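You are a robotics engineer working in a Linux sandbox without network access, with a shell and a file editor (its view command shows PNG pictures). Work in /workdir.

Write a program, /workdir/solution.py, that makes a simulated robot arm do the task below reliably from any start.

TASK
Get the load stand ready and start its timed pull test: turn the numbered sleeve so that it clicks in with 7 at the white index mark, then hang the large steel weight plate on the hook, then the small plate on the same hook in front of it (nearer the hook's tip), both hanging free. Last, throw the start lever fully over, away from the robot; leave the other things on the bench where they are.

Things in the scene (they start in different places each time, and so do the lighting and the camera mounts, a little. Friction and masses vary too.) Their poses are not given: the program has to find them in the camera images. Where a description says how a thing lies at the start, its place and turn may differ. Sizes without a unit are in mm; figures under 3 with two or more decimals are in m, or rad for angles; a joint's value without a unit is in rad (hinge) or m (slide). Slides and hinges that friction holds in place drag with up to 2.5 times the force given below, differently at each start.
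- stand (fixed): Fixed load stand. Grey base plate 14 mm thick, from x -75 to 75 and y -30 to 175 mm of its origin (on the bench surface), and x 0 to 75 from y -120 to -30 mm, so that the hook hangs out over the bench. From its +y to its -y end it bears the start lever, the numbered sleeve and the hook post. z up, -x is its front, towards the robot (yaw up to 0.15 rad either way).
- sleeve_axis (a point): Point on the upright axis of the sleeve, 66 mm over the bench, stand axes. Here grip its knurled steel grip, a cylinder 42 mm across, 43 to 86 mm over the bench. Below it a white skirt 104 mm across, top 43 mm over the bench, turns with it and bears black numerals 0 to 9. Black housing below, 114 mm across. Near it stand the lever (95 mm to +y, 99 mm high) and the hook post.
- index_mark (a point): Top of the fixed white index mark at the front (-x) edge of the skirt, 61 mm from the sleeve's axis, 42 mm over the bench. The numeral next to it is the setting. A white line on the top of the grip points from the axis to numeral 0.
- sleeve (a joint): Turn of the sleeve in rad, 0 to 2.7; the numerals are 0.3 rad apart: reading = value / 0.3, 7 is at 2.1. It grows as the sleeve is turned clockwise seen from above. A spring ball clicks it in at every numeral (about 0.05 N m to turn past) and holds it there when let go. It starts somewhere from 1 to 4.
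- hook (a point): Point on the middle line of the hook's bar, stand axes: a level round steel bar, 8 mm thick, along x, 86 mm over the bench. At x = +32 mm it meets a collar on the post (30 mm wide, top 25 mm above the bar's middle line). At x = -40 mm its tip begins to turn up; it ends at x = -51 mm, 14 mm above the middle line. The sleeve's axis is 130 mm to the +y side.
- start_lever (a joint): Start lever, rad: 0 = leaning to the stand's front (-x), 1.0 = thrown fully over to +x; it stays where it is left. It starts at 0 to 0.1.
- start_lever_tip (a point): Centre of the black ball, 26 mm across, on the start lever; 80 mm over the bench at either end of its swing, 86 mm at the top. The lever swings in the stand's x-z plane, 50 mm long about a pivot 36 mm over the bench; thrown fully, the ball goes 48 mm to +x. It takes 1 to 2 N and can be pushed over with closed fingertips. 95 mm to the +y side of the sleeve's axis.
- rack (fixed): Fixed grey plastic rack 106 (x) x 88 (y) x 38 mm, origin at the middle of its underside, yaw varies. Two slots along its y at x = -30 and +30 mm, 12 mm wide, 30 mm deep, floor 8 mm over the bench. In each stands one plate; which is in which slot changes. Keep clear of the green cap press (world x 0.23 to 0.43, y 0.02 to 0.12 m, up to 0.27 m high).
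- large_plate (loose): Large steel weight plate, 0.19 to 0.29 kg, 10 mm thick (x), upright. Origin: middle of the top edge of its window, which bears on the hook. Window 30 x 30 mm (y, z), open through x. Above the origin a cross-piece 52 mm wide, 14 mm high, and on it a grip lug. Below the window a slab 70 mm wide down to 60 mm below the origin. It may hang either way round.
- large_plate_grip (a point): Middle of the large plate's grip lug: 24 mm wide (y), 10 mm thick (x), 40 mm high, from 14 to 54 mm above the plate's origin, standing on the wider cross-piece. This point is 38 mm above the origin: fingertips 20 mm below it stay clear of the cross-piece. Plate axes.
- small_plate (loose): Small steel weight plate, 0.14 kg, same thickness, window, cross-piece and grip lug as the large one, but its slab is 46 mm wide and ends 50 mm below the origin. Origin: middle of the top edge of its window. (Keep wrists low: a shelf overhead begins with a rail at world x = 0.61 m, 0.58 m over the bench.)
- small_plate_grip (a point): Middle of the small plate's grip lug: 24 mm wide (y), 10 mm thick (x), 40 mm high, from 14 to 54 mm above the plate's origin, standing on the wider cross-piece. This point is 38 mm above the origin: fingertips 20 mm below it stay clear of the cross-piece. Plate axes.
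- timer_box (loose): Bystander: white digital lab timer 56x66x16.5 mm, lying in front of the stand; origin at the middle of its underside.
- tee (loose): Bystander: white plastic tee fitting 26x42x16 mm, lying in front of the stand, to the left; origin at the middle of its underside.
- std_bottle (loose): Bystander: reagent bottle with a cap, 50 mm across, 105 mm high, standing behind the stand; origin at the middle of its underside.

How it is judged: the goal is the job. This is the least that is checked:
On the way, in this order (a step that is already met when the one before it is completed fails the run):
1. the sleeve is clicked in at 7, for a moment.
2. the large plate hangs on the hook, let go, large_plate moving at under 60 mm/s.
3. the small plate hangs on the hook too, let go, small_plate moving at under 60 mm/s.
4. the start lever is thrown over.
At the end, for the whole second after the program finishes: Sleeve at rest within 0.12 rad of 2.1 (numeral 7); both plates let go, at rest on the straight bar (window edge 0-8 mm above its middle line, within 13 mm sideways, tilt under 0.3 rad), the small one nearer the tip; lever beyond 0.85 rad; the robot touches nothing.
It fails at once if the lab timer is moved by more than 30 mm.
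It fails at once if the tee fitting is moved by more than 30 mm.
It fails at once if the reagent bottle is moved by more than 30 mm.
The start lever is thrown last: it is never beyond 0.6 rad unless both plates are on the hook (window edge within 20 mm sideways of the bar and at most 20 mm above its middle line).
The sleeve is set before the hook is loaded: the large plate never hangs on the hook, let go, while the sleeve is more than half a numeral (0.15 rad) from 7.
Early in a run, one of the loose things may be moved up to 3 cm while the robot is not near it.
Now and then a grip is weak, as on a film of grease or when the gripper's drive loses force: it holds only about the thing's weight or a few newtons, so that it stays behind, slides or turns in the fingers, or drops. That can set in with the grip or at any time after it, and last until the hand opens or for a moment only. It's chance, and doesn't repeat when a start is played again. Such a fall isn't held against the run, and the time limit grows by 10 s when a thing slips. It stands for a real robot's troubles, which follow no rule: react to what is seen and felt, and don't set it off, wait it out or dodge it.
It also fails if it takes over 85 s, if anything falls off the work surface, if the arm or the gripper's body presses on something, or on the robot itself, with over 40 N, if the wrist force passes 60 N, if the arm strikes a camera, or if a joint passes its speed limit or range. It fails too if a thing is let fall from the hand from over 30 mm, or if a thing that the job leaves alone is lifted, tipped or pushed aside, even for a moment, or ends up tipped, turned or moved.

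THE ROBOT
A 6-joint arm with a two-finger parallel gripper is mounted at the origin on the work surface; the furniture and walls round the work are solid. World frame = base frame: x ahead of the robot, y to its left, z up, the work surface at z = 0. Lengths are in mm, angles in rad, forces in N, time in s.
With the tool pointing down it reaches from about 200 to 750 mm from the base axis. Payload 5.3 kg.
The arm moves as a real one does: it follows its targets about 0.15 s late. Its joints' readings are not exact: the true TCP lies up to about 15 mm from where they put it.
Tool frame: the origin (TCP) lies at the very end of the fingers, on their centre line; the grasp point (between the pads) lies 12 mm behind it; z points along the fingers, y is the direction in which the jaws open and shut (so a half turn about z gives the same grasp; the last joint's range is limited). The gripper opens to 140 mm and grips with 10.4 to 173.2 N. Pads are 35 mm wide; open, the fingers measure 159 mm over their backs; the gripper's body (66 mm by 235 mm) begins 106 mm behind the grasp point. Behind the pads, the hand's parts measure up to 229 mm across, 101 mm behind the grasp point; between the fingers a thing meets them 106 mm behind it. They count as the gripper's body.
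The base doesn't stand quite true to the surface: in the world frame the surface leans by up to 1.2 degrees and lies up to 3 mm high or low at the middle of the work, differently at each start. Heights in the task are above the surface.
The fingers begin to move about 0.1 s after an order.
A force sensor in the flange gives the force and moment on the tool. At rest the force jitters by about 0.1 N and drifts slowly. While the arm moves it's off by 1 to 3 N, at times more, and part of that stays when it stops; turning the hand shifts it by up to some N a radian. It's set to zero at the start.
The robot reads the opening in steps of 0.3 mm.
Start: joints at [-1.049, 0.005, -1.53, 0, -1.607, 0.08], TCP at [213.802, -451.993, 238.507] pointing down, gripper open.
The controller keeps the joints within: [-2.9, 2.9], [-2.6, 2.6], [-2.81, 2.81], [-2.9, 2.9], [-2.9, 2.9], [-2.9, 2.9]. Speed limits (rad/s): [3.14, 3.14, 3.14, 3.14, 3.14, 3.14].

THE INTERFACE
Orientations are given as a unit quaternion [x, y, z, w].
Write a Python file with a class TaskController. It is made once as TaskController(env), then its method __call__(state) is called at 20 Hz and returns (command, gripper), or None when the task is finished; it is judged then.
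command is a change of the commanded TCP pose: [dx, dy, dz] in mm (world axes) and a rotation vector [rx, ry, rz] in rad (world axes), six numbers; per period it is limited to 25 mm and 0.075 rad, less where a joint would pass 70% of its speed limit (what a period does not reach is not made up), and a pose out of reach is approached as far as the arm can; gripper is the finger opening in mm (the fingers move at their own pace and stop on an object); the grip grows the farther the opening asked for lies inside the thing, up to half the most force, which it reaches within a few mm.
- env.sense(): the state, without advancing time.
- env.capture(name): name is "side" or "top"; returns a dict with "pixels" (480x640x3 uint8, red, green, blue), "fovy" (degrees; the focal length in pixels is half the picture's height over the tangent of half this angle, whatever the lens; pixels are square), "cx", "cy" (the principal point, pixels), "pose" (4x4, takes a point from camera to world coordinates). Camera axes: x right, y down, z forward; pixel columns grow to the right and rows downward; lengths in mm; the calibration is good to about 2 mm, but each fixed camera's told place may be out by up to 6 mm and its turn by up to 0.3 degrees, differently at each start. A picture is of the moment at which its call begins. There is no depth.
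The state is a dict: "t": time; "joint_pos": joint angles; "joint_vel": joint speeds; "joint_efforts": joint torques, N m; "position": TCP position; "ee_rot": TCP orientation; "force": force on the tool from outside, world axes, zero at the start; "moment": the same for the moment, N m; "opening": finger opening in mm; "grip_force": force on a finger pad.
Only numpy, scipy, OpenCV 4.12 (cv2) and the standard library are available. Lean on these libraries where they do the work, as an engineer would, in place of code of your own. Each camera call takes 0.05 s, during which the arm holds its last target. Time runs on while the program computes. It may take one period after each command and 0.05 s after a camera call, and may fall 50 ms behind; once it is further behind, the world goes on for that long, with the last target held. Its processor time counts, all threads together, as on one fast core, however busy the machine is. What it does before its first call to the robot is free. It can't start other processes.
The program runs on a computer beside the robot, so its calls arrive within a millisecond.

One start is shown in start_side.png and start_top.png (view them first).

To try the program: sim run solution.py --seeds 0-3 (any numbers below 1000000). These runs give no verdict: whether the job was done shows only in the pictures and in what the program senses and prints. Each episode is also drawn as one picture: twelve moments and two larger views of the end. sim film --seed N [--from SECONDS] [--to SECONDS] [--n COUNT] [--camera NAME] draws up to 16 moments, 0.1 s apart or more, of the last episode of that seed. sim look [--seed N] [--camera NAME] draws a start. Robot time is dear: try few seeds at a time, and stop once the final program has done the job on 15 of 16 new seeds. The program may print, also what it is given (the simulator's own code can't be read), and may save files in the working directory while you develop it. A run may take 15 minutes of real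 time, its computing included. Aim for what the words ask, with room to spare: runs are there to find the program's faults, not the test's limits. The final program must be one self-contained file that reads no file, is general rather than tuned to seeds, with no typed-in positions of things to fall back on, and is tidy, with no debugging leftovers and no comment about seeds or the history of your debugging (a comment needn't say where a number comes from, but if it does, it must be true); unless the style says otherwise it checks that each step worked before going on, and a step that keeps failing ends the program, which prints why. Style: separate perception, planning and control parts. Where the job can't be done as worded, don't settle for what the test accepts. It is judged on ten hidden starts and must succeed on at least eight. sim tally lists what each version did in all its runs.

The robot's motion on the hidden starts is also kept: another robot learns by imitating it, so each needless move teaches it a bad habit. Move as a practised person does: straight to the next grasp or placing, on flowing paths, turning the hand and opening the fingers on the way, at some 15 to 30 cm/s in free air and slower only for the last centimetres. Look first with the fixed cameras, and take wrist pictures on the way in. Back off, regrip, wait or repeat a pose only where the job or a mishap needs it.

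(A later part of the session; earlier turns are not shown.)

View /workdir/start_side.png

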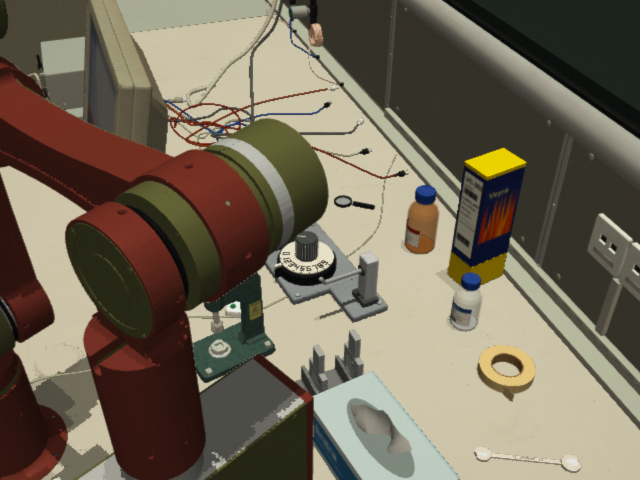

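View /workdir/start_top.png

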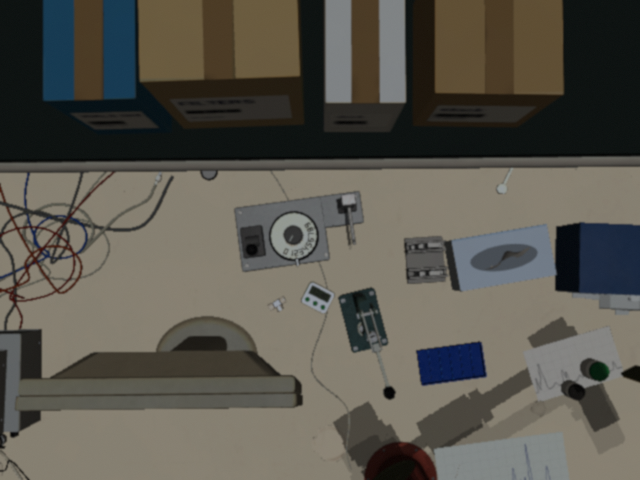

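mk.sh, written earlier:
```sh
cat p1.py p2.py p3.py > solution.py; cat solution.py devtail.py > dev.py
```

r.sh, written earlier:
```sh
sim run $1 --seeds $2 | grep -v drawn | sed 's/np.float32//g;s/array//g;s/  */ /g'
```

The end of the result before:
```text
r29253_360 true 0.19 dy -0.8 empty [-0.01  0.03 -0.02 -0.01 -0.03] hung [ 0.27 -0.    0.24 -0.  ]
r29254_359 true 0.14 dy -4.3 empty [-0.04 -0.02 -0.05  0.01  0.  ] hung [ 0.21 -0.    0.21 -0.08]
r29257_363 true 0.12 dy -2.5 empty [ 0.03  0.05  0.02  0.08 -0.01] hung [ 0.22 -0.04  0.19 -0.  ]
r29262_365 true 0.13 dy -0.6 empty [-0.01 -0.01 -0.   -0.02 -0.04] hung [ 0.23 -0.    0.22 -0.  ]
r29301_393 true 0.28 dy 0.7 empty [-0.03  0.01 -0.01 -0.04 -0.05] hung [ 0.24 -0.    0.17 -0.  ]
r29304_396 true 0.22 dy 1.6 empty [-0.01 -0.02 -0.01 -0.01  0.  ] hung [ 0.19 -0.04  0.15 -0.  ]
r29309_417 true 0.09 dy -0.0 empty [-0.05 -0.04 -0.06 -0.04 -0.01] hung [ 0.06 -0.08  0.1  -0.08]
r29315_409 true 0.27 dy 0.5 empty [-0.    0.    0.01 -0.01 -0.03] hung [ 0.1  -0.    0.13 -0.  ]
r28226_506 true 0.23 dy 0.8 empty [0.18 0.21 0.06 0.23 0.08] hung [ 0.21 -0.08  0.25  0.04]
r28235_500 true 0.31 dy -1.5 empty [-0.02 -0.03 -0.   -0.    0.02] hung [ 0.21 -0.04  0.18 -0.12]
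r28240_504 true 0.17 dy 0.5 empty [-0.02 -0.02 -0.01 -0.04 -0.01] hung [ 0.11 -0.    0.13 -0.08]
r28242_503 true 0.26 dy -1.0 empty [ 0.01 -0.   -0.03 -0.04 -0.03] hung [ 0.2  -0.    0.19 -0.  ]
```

```bash
cd /workdir && wc -l p1.py p2.py p3.py && cat p1.py
```

```bash
cd /workdir && cat p2.py
```

```bash
cd /workdir && cat p3.py
```

```bash
cd /workdir && cat mk.sh r.sh devtail.py inject.py t22.py; sim tally | tail -40
```

```text
  824 p1.py
  307 p2.py
  612 p3.py
 1743 total
"""Set the load stand's sleeve to 7, hang the large and then the small plate, and throw the lever.

Geometry:    transforms, solids, and models of the robot, the furniture and the things.
Perception:  matches those models to the edges in the two cameras' pictures.
Planning:    chooses grasps, and smooth paths that keep clear of the obstacles.
Control:     follows the paths, feels for contacts, checks each step and repeats one that failed.

Lengths are in mm, angles in rad, forces in N.
"""
from functools import partial

import cv2
import numpy as np
from scipy.interpolate import BSpline
from scipy.ndimage import maximum_filter
from scipy.optimize import least_squares
from scipy.spatial.transform import Rotation

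cv2.setNumThreads(1)

# ----------------------------------------------------------------------------------------------
# Geometry
# ----------------------------------------------------------------------------------------------

def pose(position=(0, 0, 0), turn=(0, 0, 0)):
    """4x4 transform from a position and a rotation vector."""
    T = np.eye(4)
    T[:3, :3] = cv2.Rodrigues(np.asarray(turn, float))[0]
    T[:3, 3] = position
    return T


def moved(offset):
    """4x4 transform from six numbers: position and rotation vector."""
    return pose(offset[:3], offset[3:])


def offset_of(T):
    """The six numbers of a transform."""
    return np.r_[T[:3, 3], Rotation.from_matrix(T[:3, :3]).as_rotvec()]


def inverse(T):
    out = np.eye(4)
    out[:3, :3] = T[:3, :3].T
    out[:3, 3] = -T[:3, :3].T @ T[:3, 3]
    return out


def apply(T, points):
    return np.asarray(points, float) @ T[:3, :3].T + T[:3, 3]


def unit(v):
    return v / np.maximum(np.linalg.norm(v, axis=-1, keepdims=True), 1e-9)


def lattice(*axes):
    return np.stack(np.meshgrid(*axes), -1).reshape(-1, 3)


def changes_of(*ranges, about=(0, 0, 0)):
    """Small poses for all combinations of shifts along, and turns about, the three axes."""
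    offsets = np.stack(np.meshgrid(*ranges, indexing="ij"), -1).reshape(-1, 6).astype(float)
    T = np.tile(np.eye(4), (len(offsets), 1, 1))
    T[:, :3, :3] = Rotation.from_rotvec(offsets[:, 3:]).as_matrix()
    T[:, :3, 3] = offsets[:, :3] + about - T[:, :3, :3] @ np.asarray(about, float)
    return T


class Solid:
    """A box, or a cylinder along its own z, given by its frame and half sizes."""

    def __init__(self, frame, half, is_round=False):
        self.frame, self.half, self.is_round = frame, np.asarray(half, float), is_round
        self.into = inverse(frame)

    def placed(self, T):
        return Solid(T @ self.frame, self.half, self.is_round)

    def distance(self, points):
        """Signed distance of points from the surface."""
        p = np.abs(apply(self.into, points))
        if self.is_round:
            gap = np.stack([np.hypot(p[..., 0], p[..., 1]), p[..., 2]], -1) - self.half[1:]
        else:
            gap = p - self.half
        return np.linalg.norm(np.maximum(gap, 0), axis=-1) + np.minimum(gap.max(-1), 0)

    def corners(self):
        return apply(self.frame, self.half * (2 * np.indices((2, 2, 2)).reshape(3, -1).T - 1))

    def swollen(self, points, by):
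        """Where points of the solid go when it grows on all sides."""
        return apply(self.frame, apply(self.into, points) * (1 + by / self.half))

    def hides(self, eye, points):
        """Which points lie behind the solid, seen from the eye."""
        origin = apply(self.into, eye)
        ray = apply(self.into, points) - origin + 1e-9
        half = self.half - 0.1
        a, b = (-half - origin) / ray, (half - origin) / ray
        enter, leave = np.minimum(a, b).max(1), np.maximum(a, b).min(1)
        if self.is_round:
            square = (ray[:, :2] ** 2).sum(1)
            middle = -ray[:, :2] @ origin[:2] / square
            reach = np.sqrt(np.maximum(middle ** 2 - (origin[:2] @ origin[:2] - half[0] ** 2) / square, 0))
            enter, leave = np.maximum(enter, middle - reach), np.minimum(leave, middle + reach)
        return (enter < leave) & (enter < 1)

    def edges(self, spacing):
        """Points along the sharp edges, and the edges' directions there."""
        points, along = [], []
        if self.is_round:
            angle = np.linspace(0, 2 * np.pi, int(2 * np.pi * self.half[0] / spacing) + 1, endpoint=False)
            c, s = np.cos(angle), np.sin(angle)
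            for end in (-1, 1):
                points.append(np.c_[c, s, np.full_like(c, end)] * self.half)
                along.append(np.c_[-s, c, 0 * c])
        else:
            for axis in range(3):
                steps = self.steps(axis, spacing)
                for corner in ((0, -1, -1), (0, -1, 1), (0, 1, -1), (0, 1, 1)):
                    points.append(np.roll(corner, axis) * self.half + steps * np.eye(3)[axis])
                    along.append(np.tile(np.eye(3)[axis], (len(steps), 1)))
        return apply(self.frame, np.vstack(points)), np.vstack(along) @ self.frame[:3, :3].T

    def flanks(self, eye, spacing):
        """Points along the two outline lines of a cylinder's side, and their direction."""
        towards = apply(self.into, eye)
        side = unit(np.array([-towards[1], towards[0], 0])) * self.half[0]
        line = self.steps(2, spacing) * [0, 0, 1]
        points = apply(self.frame, np.vstack([line + side, line - side]))
        return points, np.tile(self.frame[:3, 2], (len(points), 1))

    def steps(self, axis, spacing):
        count = max(1, int(2 * self.half[axis] / spacing))
        return ((2 * np.arange(count)[:, None] + 1) / count - 1) * self.half[axis]


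def box(x, y, z):
    """Box from its ranges along the three axes."""
    ranges = np.sort(np.array([x, y, z], float))
    return Solid(pose(ranges.mean(1)), np.ptp(ranges, axis=1) / 2)


def rod(start, end, radius):
    """Cylinder from the middles of its two ends."""
    start, end = np.asarray(start, float), np.asarray(end, float)
    axis = unit(end - start)
    tip = unit(np.cross([0, 0, 1], axis)) * np.arccos(axis[2])
    return Solid(pose((start + end) / 2, tip), (radius, radius, np.linalg.norm(end - start) / 2), True)


class Shape:
    """A rigid thing made of solids, with sample points on its outer edges and on further lines."""

    def __init__(self, solids, spacing, lines=(), plain=()):
        self.solids, self.spacing = list(solids) + list(plain), spacing
        points, along = [], []
        for solid in solids:
            p, d = solid.edges(spacing)
            free = np.ones(len(p), bool)
            beside = solid.swollen(p, 0.6)
            for other in solids:
                if other is not solid:
                    free &= (other.distance(p) > 0.3) | (other.distance(beside) < -0.3)
            points.append(p[free])
            along.append(d[free])
        for start, end in np.array(lines, float):
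            count = int(np.linalg.norm(end - start) / spacing * 1.5)
            points.append(start + (np.arange(count)[:, None] + 0.5) / count * (end - start))
            along.append(np.tile(unit(end - start), (count, 1)))
        self.points, self.along = np.vstack(points), np.vstack(along)

    def placed(self, T):
        return [solid.placed(T) for solid in self.solids]

    def footprint(self, T):
        """Points (own axes) inside the thing, and just round it, a little above the bench when it is at T."""
        span = np.arange(-200, 201, 3.0)
        points = apply(inverse(T), lattice(span + T[0, 3], span + T[1, 3], [5]))
        gap = np.min([solid.distance(points) for solid in self.solids], 0)
        parts = points[gap < -2], points[(gap > 4) & (gap < 9)]
        return [part[np.linspace(0, len(part) - 1, 70).astype(int)] for part in parts]

    def outline(self, T, eye, screens=()):
        """Edge points and directions (own axes) visible from the eye when the thing is at T."""
        own_eye = apply(inverse(T), eye)
        parts = [(self.points, self.along)]
        parts += [s.flanks(own_eye, self.spacing) for s in self.solids if s.is_round]
        points, along = (np.vstack(part) for part in zip(*parts))
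        for solid in self.solids:
            seen = ~solid.hides(own_eye, points)
            points, along = points[seen], along[seen]
        for solid in screens:
            seen = ~solid.hides(eye, apply(T, points))
            points, along = points[seen], along[seen]
        return points, along


JOINT_AXES = np.array([[0, 0, 1], [0, 1, 0], [0, -1, 0], [0, 0, 1], [0, -1, 0], [0, 0, 1]], float)
JOINT_PLACES = np.array([[0, 0, 0], [0, 14.8, 252.1], [0, 0, 397.5], [0, 0, 496.6], [0, -54.8, 0], [0, 0, 0]])
WRIST_TO_TCP = 428.9


def arm_frames(joints):
    """Frames of the six links and of the TCP."""
    frames = [np.eye(4)]
    for place, axis, angle in zip(JOINT_PLACES, JOINT_AXES, joints):
        frames.append(frames[-1] @ pose(place, axis * angle))
    return frames[1:] + [frames[-1] @ pose((0, 0, WRIST_TO_TCP), (0, 0, np.pi))]


def arm_solids(joints):
    links = arm_frames(joints)
    return [rod((0, 0, 0), (0, 0, 400), 70).placed(links[1]),
            rod((0, 0, -90), (0, 0, 250), 55).placed(links[2]),
            rod((0, 0, -250), (0, 0, 0), 42).placed(links[3]),
            rod((0, -75, 0), (0, 95, 0), 45).placed(links[3]),
            rod((0, 0, 0), (0, 0, 180), 38).placed(links[4])]


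def hand_shape(opening):
    """The gripper's body, the seams of its end caps, and its tapering fingers with their pads."""
    lines, fingers = [], []
    for side in (-1, 1):
        pad, back, root, seam = side * (opening / 2 + np.array([0, 9, 14, 109.6 - opening / 2]))
        fingers.append(box((-17.7, 17.7), (pad, back), (-118, 0)))
        lines += [((-17.7, y, z), (17.7, y, z)) for y, z in ((pad, 0), (back, 0), (pad, -64))]
        lines.append(((-32.7, seam, -247.8), (32.7, seam, -247.8)))
        for x in (-17.7, 17.7):
            lines += [((x, pad, 0), (x, pad, -64)), ((x, back, 0), (x, root, -100))]
    return Shape([box((-32.7, 32.7), (-117.2, 117.2), (-247.8, -126.1))], 6.0, lines, fingers)


def plate_shape(width, depth):
    x, trim = (-4.6, 4.6), 0.8      # its rounded edges look a little inside their nominal places
    frame, slab = 26 - trim, width / 2 - trim
    return Shape([box(x, (-12, 12), (14 - trim, 54 - trim)), box(x, (-frame, frame), (0, 14 - trim)),
                  box(x, (15, frame), (-30, 0)), box(x, (-frame, -15), (-30, 0)),
                  box(x, (-slab, slab), (trim - depth, -30))], spacing=2.2)


SLEEVE_AT = np.array([-10.0, 45.0, 0.0])          # stand axes
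HOOK_AT = np.array([0.0, -85.0, 86.0])
LEVER_PIVOT = np.array([-10.0, 140.0, 36.0])
UP = np.array([0.0, 0.0, 1.0])

# Sizes as the cameras see them: rounded edges look a little off their nominal places.
STAND = Shape([box((-75.3, 74.8), (-30.5, 174.8), (2.6, 15.2)), box((0, 74.8), (-120.4, -30.5), (2.6, 15.2)),
               rod(SLEEVE_AT + 15.2 * UP, SLEEVE_AT + 15.5 * UP, 57),
               rod(SLEEVE_AT + 42.7 * UP, SLEEVE_AT + 43 * UP, 52),
               rod(SLEEVE_AT + 43 * UP, SLEEVE_AT + 86.8 * UP, 21),
               rod(HOOK_AT + (-40, 0, 0), HOOK_AT + (32, 0, 0), 4),
               rod(HOOK_AT + (-40, 0, 0), HOOK_AT + (-51, 0, 14), 4),
               box((35.8, 59.5), (-99.2, -70.3), (25.2, 110.5)), box((29, 64.5), (-107, -62.8), (15.2, 25.2)),
               box((-45.3, 24.7), (114, 164.8), (15.2, 40))],
              spacing=4.0, plain=[rod(SLEEVE_AT + 15.2 * UP, SLEEVE_AT + 39 * UP, 57)])
RACK = Shape([box((-53, 53), (-44, 44), (0, 8))]
             + [box((slot + side * 6, slot + side * 11), (-44, 44), (8, 38)) for slot in (-30, 30) for side in (-1, 1)],
             spacing=3.0)
RACK_BOUNDS = box((-53, 53), (-44, 44), (0, 122))     # with the plates in it
SLOTS, SLOT_FLOOR = (-30.0, 30.0), 8.0
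SLOT_PLAY = {"large": 5, "small": 18}
BALL_RADIUS = 13.0
MASS_DEPTH = {"large": 15.0, "small": 2.7}     # of a plate's centre of mass below its origin
ROLL_PER_MM = {name: 1 / (depth + 4) for name, depth in MASS_DEPTH.items()}    # when hung off its middle
LUG_TOP = np.array([0.0, 0.0, 54.0])
LUG_HOLD = np.array([0.0, 0.0, 20.0])      # fingertips in plate axes
REST_HEIGHT = 4.0                          # of a hanging plate's origin over the bar's middle line
PLATE_DEPTH = {"large": 60.0, "small": 50.0}
PLATE_HALF_WIDTH = {"large": 35.0, "small": 26.0}
PLATES = {"large": plate_shape(70, 60), "small": plate_shape(46, 50)}

LOADED_RACK = Shape(RACK.solids + [solid.placed(pose((slot, 0, 63))) for slot in SLOTS
                                   for solid in PLATES["small"].solids[:2]], spacing=3.0)


# The room's fixed furniture, in bench axes.
SHELF = box((610, 1000), (-900, 1200), (580, 615))
PRESS_BOUNDS = box((230, 430), (20, 120), (0, 270))
PRESS_FOOT, PRESS_COLUMN, PRESS_PIVOT, PRESS_HANDLE = (solid.placed(pose((390, 86, 0), 0.25 * UP)) for solid in (
    box((-105, 35), (-38, 38), (0, 14)), box((-70, 24), (-20, 20), (0, 172)), box((-14, 9), (-20, 20), (0, 210)),
    box((-175, 0), (-15, 15), (-60, 12)).placed(pose(200 * UP, (0, 0.35, 0)))))
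TISSUE_BOX = box((-56, 56), (-107, 107), (0, 85)).placed(pose((502, -224, 0), 0.15 * UP))
FURNITURE = [SHELF.placed(pose((-8, 0, -8))), PRESS_FOOT, PRESS_COLUMN, PRESS_PIVOT, PRESS_HANDLE, TISSUE_BOX,
             box((180, 315), (215, 750), (0, 450)), box((180, 345), (250, 700), (0, 360)),       # monitor
             box((420, 590), (-650, -170), (0, 135)),                                           # tissue and carton
             box((725, 1000), (-200, 400), (0, 110)), box((790, 1000), (-200, 400), (0, 250))]   # back row


def lowest_on_hook(along):
    """Height over the bar's middle line of the origin of a plate that rests on the hook there."""
    return np.interp(along, (-44.5, -33), (18, REST_HEIGHT))


def highest_on_hook(along):
    """The same for a plate whose window's lower edge touches the hook from below."""
    return np.interp(along, (-58, -47), (40, 26))


def hung_poses(name, alongs, rolls):
    """Poses (stand axes) of a plate at rest on the hook, for all combinations of places and rolls."""
    T = changes_of(np.atleast_1d(alongs), [0], [0], np.atleast_1d(rolls), [0], [0])
    off_middle = np.clip(MASS_DEPTH[name] * T[:, 2, 1] / T[:, 1, 1], -11, 11)
    T[:, 2, 3] = lowest_on_hook(T[:, 0, 3]) - REST_HEIGHT
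    T[:, :3, 3] += HOOK_AT + REST_HEIGHT * T[:, :3, 2] - off_middle[:, None] * T[:, :3, 1]
    return T


# ----------------------------------------------------------------------------------------------
# Perception
# ----------------------------------------------------------------------------------------------

class Picture:
    """One camera picture, with the arm's readings of the same moment."""

    def __init__(self, name, shot, state):
        self.name, self.told_pose, self.state = name, np.array(shot["pose"], float), state
        self.pixels = shot["pixels"].astype(np.float32)
        self.focal = self.pixels.shape[0] / 2 / np.tan(np.radians(shot["fovy"]) / 2)
< truncated lines 327-549 >
...ef slopes(self, function):
        """Small motion of a pose, in its own axes, per change of each unknown."""
        back = inverse(function(self.x))
        slopes = np.zeros((6, len(self.x)))
        for i in np.flatnonzero(np.diag(self.cov)):
            x = self.x.copy()
            x[i] += 1e-5
            D = back @ function(x)
            slopes[:, i] = np.array([*D[:3, 3], D[2, 1], D[0, 2], D[1, 0]]) / 1e-5
        return slopes

    def in_view(self, name, picture):
        """A thing's pose in camera axes, and the points of its outline that the picture should show."""
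        T, camera = self.seen_pose(name, picture), self.camera(picture)
        points, along = self.shape(name, picture.state).outline(
            camera @ T, camera[:3, 3], self.screens(name, picture.state))
        usable = picture.broadside(T, points, along)
        return T, points[usable], along[usable]

    def observe(self, name, picture, least=0.3):
        """Match a thing's outline in a picture and, if enough of it is found, learn from that.
        Returns the share of the visible outline found, or None if too little of it is in view."""
        T, points, along = self.in_view(name, picture)
        if len(points) < FEWEST_POINTS:
            return None
        slopes = self.slopes(lambda x: self.seen_pose(name, picture, x))
        spread = slopes @ self.cov @ slopes.T + PICTURE_NOISE
        fit = fit_outline(picture, T, points, along, spread)
        if fit.quality >= least:
            gain = self.cov @ slopes.T
            self.x = self.x + gain @ np.linalg.solve(spread, fit.offset)
            self.cov = self.cov - gain @ np.linalg.solve(np.eye(6) + fit.information @ spread, fit.information) @ gain.T
        return fit.quality

    def feel(self, function, axis, noise):
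        """Learn from a touch: the position of the pose function(x) is zero along an axis."""
        T = function(self.x)
        slope = T[axis, :3] @ self.slopes(function)[:3]
        gain = self.cov @ slope / (slope @ self.cov @ slope + noise ** 2)
        self.x = self.x - gain * T[axis, 3]
        self.cov = self.cov - np.outer(gain, slope @ self.cov)

    def feel_knob(self, joints):
        """The sleeve's axis is midway between the closed pads."""
        knob = pose(SLEEVE_AT + 71 * UP)
        self.feel(lambda x: inverse(self.frame("hand", joints, x)) @ self.frame("stand", x=x) @ knob, 1, 0.12)


def search_bench(scene, picture, shape, poses, reach, taken=()):
    """Slide a thing, in each of some poses (bench axes), over a picture from above by up to reach (mm),
    but not onto the taken solids.  Its edges must match, and its footprint must stand out from the
    bare bench round it.  Returns the best score and pose."""
    to_camera = inverse(scene.camera(picture)) @ scene.frame("bench")
    eye = inverse(to_camera)[:3, 3]
    inside, around = shape.footprint(poses[0])
    outlines, prints = [], []
    for T in poses:
        points, along = shape.outline(T, eye)
        keep = np.flatnonzero(np.abs(along @ T[2, :3]) < 0.9)
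        keep = keep[::len(keep) // 150 + 1]
        outlines.append(picture.edge_lines(to_camera @ T, points[keep], along[keep])[:2])
        prints.append([picture.project(apply(to_camera @ T, part)) for part in (inside, around)])
    middle = poses[0][:3, 3]
    pixels_per_mm = picture.point_slopes(to_camera, middle)[:, :2]
    reach = np.ceil(np.abs(pixels_per_mm) @ reach).astype(int)
    corner, size = window(np.vstack([uv for uv, _ in outlines] + [uv for _, uv in prints]), reach)
    maps, filled = picture.edge_maps(corner, size), picture.off_colour(corner, size)
    scores = np.array([edge_scores(maps, corner, *outline, reach)
                       + 0.5 * (shift_scores(filled, corner, full, reach) - shift_scores(filled, corner, bare, reach))
                       for outline, (full, bare) in zip(outlines, prints)])
    shifts = shifts_within(reach) @ np.linalg.inv(pixels_per_mm).T @ np.eye(2, 3)
    for solid in taken:
        scores[:, solid.distance(middle + shifts) < 20] = 0
    best, row, column = np.unravel_index(scores.argmax(), scores.shape)
    return scores.max(), pose(shifts[row, column]) @ poses[best]


def find_fixture(scene, picture, shape, most_yaw, taken):
    """Search the whole work area for the stand or the rack."""
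    poses = [pose(WORK_MIDDLE, yaw * UP) for yaw in np.arange(-most_yaw, most_yaw + 0.01, 0.05)]
    return search_bench(scene, picture, shape, poses, np.array([170, 320]), taken)


def find_stand(scene, picture):
    """Put the stand in the scene.  Returns whether enough of its outline shows there."""
    scene.put("stand", "bench", find_fixture(scene, picture, STAND, 0.2, [PRESS_BOUNDS])[1], [8, 8, 0, 0, 0, 0.04])
    return (scene.observe("stand", picture) or 0) > 0.33


def find_rack(scene, picture):
    """Score and pose (bench axes) of the rack with the plates in it."""
    return find_fixture(scene, picture, LOADED_RACK, 0.8, [PRESS_BOUNDS, *STAND.placed(scene.on_bench("stand"))[:2]])


def in_slot(name, slot, slide=0.0):
    return pose((slot, slide, SLOT_FLOOR + PLATE_DEPTH[name]))


def survey_rack(scene, pictures):
    """Match the rack and both plates together in several pictures, to tell which plate stands in
    which slot, and where; it is their shoulders that tell."""
    rack = scene.on_bench("rack")
    turns = np.linspace(-0.09, 0.09, 7)
    grid = np.stack(np.meshgrid(np.arange(-12.0, 13), np.arange(-30.0, 31), indexing="ij"), -1)
    parts = {"rack": (RACK, np.eye(4))}
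    parts.update({(name, slot): (PLATES[name], in_slot(name, slot)) for name in PLATES for slot in SLOTS})
    scores = {key: np.zeros((len(turns), *grid.shape[:2]), np.float32) for key in parts}
    reach = np.array([26, 26])
    for picture in pictures:
        to_camera = inverse(scene.camera(picture)) @ scene.frame("bench")
        eye = scene.camera(picture)[:3, 3]
        screens = scene.screens(None, picture.state)
        corner, size = window(picture.project(apply(to_camera @ rack, RACK_BOUNDS.corners())), reach + 6)
        maps = picture.edge_maps(corner, size)
        for key, (shape, place) in parts.items():
            points, along = shape.outline(scene.frame("rack") @ place, eye, screens)
            telling = (shape is RACK) | (np.abs(along[:, 0]) > 0.5) | (np.arange(len(points)) % 12 == 0)
            keep = np.flatnonzero(telling & picture.broadside(to_camera @ rack @ place, points, along))
            share, keep = min(1.0, len(keep) / 30), keep[::len(keep) // 120 + 1]
            for i, turn in enumerate(turns if len(keep) else []):
                T = to_camera @ rack @ pose(turn=turn * UP) @ place
                uv, normal, _ = picture.edge_lines(T, points[keep], along[keep])
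                at = (grid @ picture.point_slopes(T, np.zeros(3))[:, :2].T + reach).astype(np.float32)
                score = edge_scores(maps, corner, uv, normal, reach)
                scores[key][i] += share * cv2.remap(score, at[..., 0], at[..., 1], cv2.INTER_LINEAR)
    orders = []
    for slots in (SLOTS, SLOTS[::-1]):
        total = scores["rack"] - (np.abs(grid[..., 1]) > 12)
        for name, slot in zip(PLATES, slots):
            centred, slid = (maximum_filter(scores[name, slot], (1, 1, 2 * play + 1)) for play in (1, SLOT_PLAY[name]))
            total = total + np.maximum(centred, slid - 0.15)
        orders.append((total.max(), np.unravel_index(total.argmax(), total.shape), slots))
    _, (i, row, column), slots = max(orders, key=lambda order: order[0])
    scene.put("rack", "bench", rack @ pose(turn=turns[i] * UP) @ pose((*grid[row, column], 0)), [1, 1.5, 0, 0, 0, 0.02])
    for name, slot in zip(PLATES, slots):
        play = SLOT_PLAY[name]
        slide = scores[name, slot][i, row, column - play:column + play + 1].argmax() - play
        scene.put(name, "rack", in_slot(name, slot, slide), SPREAD_AT["rack"])


SEGMENTS = {"a": (-1, 0, 1, 0), "b": (1, 0, 1, 1), "c": (1, 1, 1, 2), "d": (-1, 2, 1, 2),
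            "e": (-1, 1, -1, 2), "f": (-1, 0, -1, 1), "g": (-1, 1, 1, 1)}
NUMERALS = ["abcdef", "bc", "abged", "abgcd", "fgbc", "afgcd", "afgedc", "abc", "abcdefg", "abcdfg"]
NUMERAL_STEP = 0.3
DIAL_RADII = np.arange(29.0, 48.1, 1.0)
DIAL_ANGLES = np.arange(360) * 2 * np.pi / 360


def dial_pattern():
    """Ink of the seven-segment numerals over radius and angle (anticlockwise from numeral 0)."""
    radius, angle = np.meshgrid(DIAL_RADII, DIAL_ANGLES, indexing="ij")
    ink = np.zeros(radius.shape)
    for value, numeral in enumerate(NUMERALS):
        across, out = radius * np.sin(angle - value * NUMERAL_STEP), radius * np.cos(angle - value * NUMERAL_STEP)
        for segment in numeral:
            x0, y0, x1, y1 = np.array(SEGMENTS[segment]) * [3.3, 6, 3.3, 6] + [0, 32.5, 0, 32.5]
            gap = np.hypot(across - np.clip(across, *sorted((x0, x1))), out - np.clip(out, y0, y1))
            ink = np.maximum(ink, np.exp(-0.5 * (gap / 1.7) ** 2))
    return ink


DIAL = dial_pattern()


def read_sleeve(scene, picture):
    """Turn of the sleeve (rad) read from its numerals, or None if they can't be made out."""
    radius, angle = np.meshgrid(DIAL_RADII, DIAL_ANGLES, indexing="ij")
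    points = SLEEVE_AT + np.stack([-radius * np.cos(angle), -radius * np.sin(angle), np.full_like(radius, 44.0)], -1)
    grey = picture.sample(picture.project(apply(scene.seen_pose("stand", picture), points))).mean(2)
    sparse = apply(scene.frame("stand"), points[::3, ::3])
    seen = np.ones(sparse.shape[:2], bool)
    for solid in scene.screens(None, picture.state):
        seen &= ~solid.hides(scene.camera(picture)[:3, 3], sparse.reshape(-1, 3)).reshape(seen.shape)
    seen = cv2.resize(cv2.erode(seen.astype(np.uint8), np.ones((3, 3))), grey.shape[::-1]) > 0
    if seen.mean() < 0.2:
        return None
    paper = cv2.morphologyEx(grey, cv2.MORPH_CLOSE, np.ones((17, 1)))
    ink = np.minimum(1 - grey / (paper + 1), 0.35)[seen]
    turns = np.arange(-9, 165)
    patterns = np.array([np.roll(DIAL, -turn, axis=1)[seen] for turn in turns])
    match = patterns @ (ink - ink.mean()) / (patterns.std(1) * ink.std() * len(ink) + 1e-6)
    best = match.argmax()
    rival = match[np.abs(turns - turns[best]) > 10].max()
    if match[best] < 0.4 or match[best] - rival < 0.06:
        return None
    return turns[best] * DIAL_ANGLES[1]


def read_lever(scene, picture):
    """Angle of the start lever (rad), from where its black ball shows."""
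    T = scene.seen_pose("stand", picture)
    angles = np.arange(0, 1.01, 0.05)
    balls = apply(T, LEVER_PIVOT + 50 * np.c_[np.sin(angles - 0.5), 0 * angles, np.cos(angles - 0.5)])
    round_about = np.arange(32) * np.pi / 16
    normal = np.c_[np.cos(round_about), np.sin(round_about)]
    rims = picture.project(balls)[:, None] + normal * BALL_RADIUS * picture.focal / balls[:, None, 2:]
    cores = 0.3 * rims.mean(1, keepdims=True) + 0.7 * rims
    reach = np.zeros(2, int)
    corner, size = window(rims.reshape(-1, 2), reach + 3)
    maps = picture.edge_maps(corner, size)
    outline = np.array([edge_scores(maps, corner, rim, normal, reach).max() for rim in rims])
    return angles[(outline - 0.5 * np.log(picture.sample(cores).mean((1, 2)) + 25)).argmax()]


CLEAR_MATCH = 0.1       # score that shows a plate in a wide search
FAINT_MATCH = 0.06      # score that confirms it where it is expected


def match_plate(scene, name, picture, parent, T, changes, doubt=0.0):
    """Best score and pose of a plate at T (in its parent's axes) changed in various ways, each way
    less its doubt.  The score is -1 if the plate would be hidden."""
    trial = scene.copy()
    trial.put(name, parent, T, np.zeros(6))
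    seen_pose, points, along = trial.in_view(name, picture)
    if len(points) < FEWEST_POINTS:
        return -1.0, T
    thin = slice(None, None, len(points) // 160 + 1)
    scores = picture.on_edges(seen_pose @ changes, points[thin], along[thin])
    best = (scores - doubt).argmax()
    return scores[best], T @ changes[best]


def find_held(scene, name, picture, gripped, swings):
    """Pose of a held plate in hand axes if it has plainly moved from where it is thought to be."""
    play = np.arange(-2, 2.1, 0.5)
    nearby = changes_of(play, [0], (-2, 0, 2), [0], [0], [0])
    slid = changes_of(play, [0], -np.arange(0, 33, 2), [0], swings, [0], about=(0, 0, 30))
    unmoved, _ = match_plate(scene, name, picture, "hand", scene.mounted(name), nearby)
    score, hold = match_plate(scene, name, picture, "hand", gripped, slid)
    return hold if score > max(unmoved + 0.05, 0.08) else None


def find_hung(scene, name, picture, first, last, roll=0.0):
    """Score and pose (stand axes) of a plate hanging between two places on the bar, at about this roll."""
    T = hung_poses(name, (first + last) / 2, roll)[0]
    poses = hung_poses(name, np.arange(first, last + 0.1), roll + np.arange(-0.36, 0.37, 0.04))
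    return match_plate(scene, name, picture, "stand", T, inverse(T) @ poses, 0.06 * np.abs(poses[:, 2, 1]))


def find_in_slot(scene, name, picture, slot):
    """Score and pose (rack axes) of a plate standing in a slot."""
    play = SLOT_PLAY[name]
    changes = changes_of(np.arange(-1, 1.1, 0.5), np.arange(-play, play + 0.1, 1.5), [0], [0], (-0.05, -0.02, 0, 0.02, 0.05),
                         [0], about=(0, 0, 15 - PLATE_DEPTH[name]))
    return match_plate(scene, name, picture, "rack", in_slot(name, slot), changes)


def slot_of(T):
    return SLOTS[int(T[0, 3] > 0)]


def locate_plate(scene, name, picture):
    """Search the hook and the free slots for a plate, and put it in the scene.  Returns whether it was found."""
    scene.forget(name)
    taken = [slot_of(scene.mounted(other)) for other in PLATES if scene.place(other) == "rack"]
    last = max(scene.mounted("large")[0, 3] - 10, -40) if scene.place("large") == "stand" else 24
    finds = [(*find_hung(scene, name, picture, -41, last, roll), "stand") for roll in (-0.7, 0.0, 0.7)]
    finds += [(*find_in_slot(scene, name, picture, slot), "rack") for slot in SLOTS if slot not in taken]
    scores = [score + (CLEAR_MATCH - FAINT_MATCH) * (parent == "rack") for score, _, parent in finds]
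    if max(scores) < CLEAR_MATCH:
        return False
    _, T, parent = finds[np.argmax(scores)]
    scene.put(name, parent, T, SPREAD_AT[parent])
    return True


def confirm_hung(scene, name, picture):
    """Measure how a plate hangs near where it is thought to be.  Returns whether it shows there."""
    along = scene.mounted(name)[0, 3]
    score, T = find_hung(scene, name, picture, along - 4, along + 4)
    if score >= FAINT_MATCH:
        scene.put(name, "stand", T, SPREAD_AT["stand"])
    return score >= FAINT_MATCH


def track_in_slot(scene, name, picture):
    """Notice if a plate has been moved far along its slot."""
    score, T = find_in_slot(scene, name, picture, slot_of(scene.mounted(name)))
    if score >= CLEAR_MATCH and abs(T[1, 3] - scene.mounted(name)[1, 3]) > 7:
        scene.put(name, "rack", T, SPREAD_AT["rack"])
```

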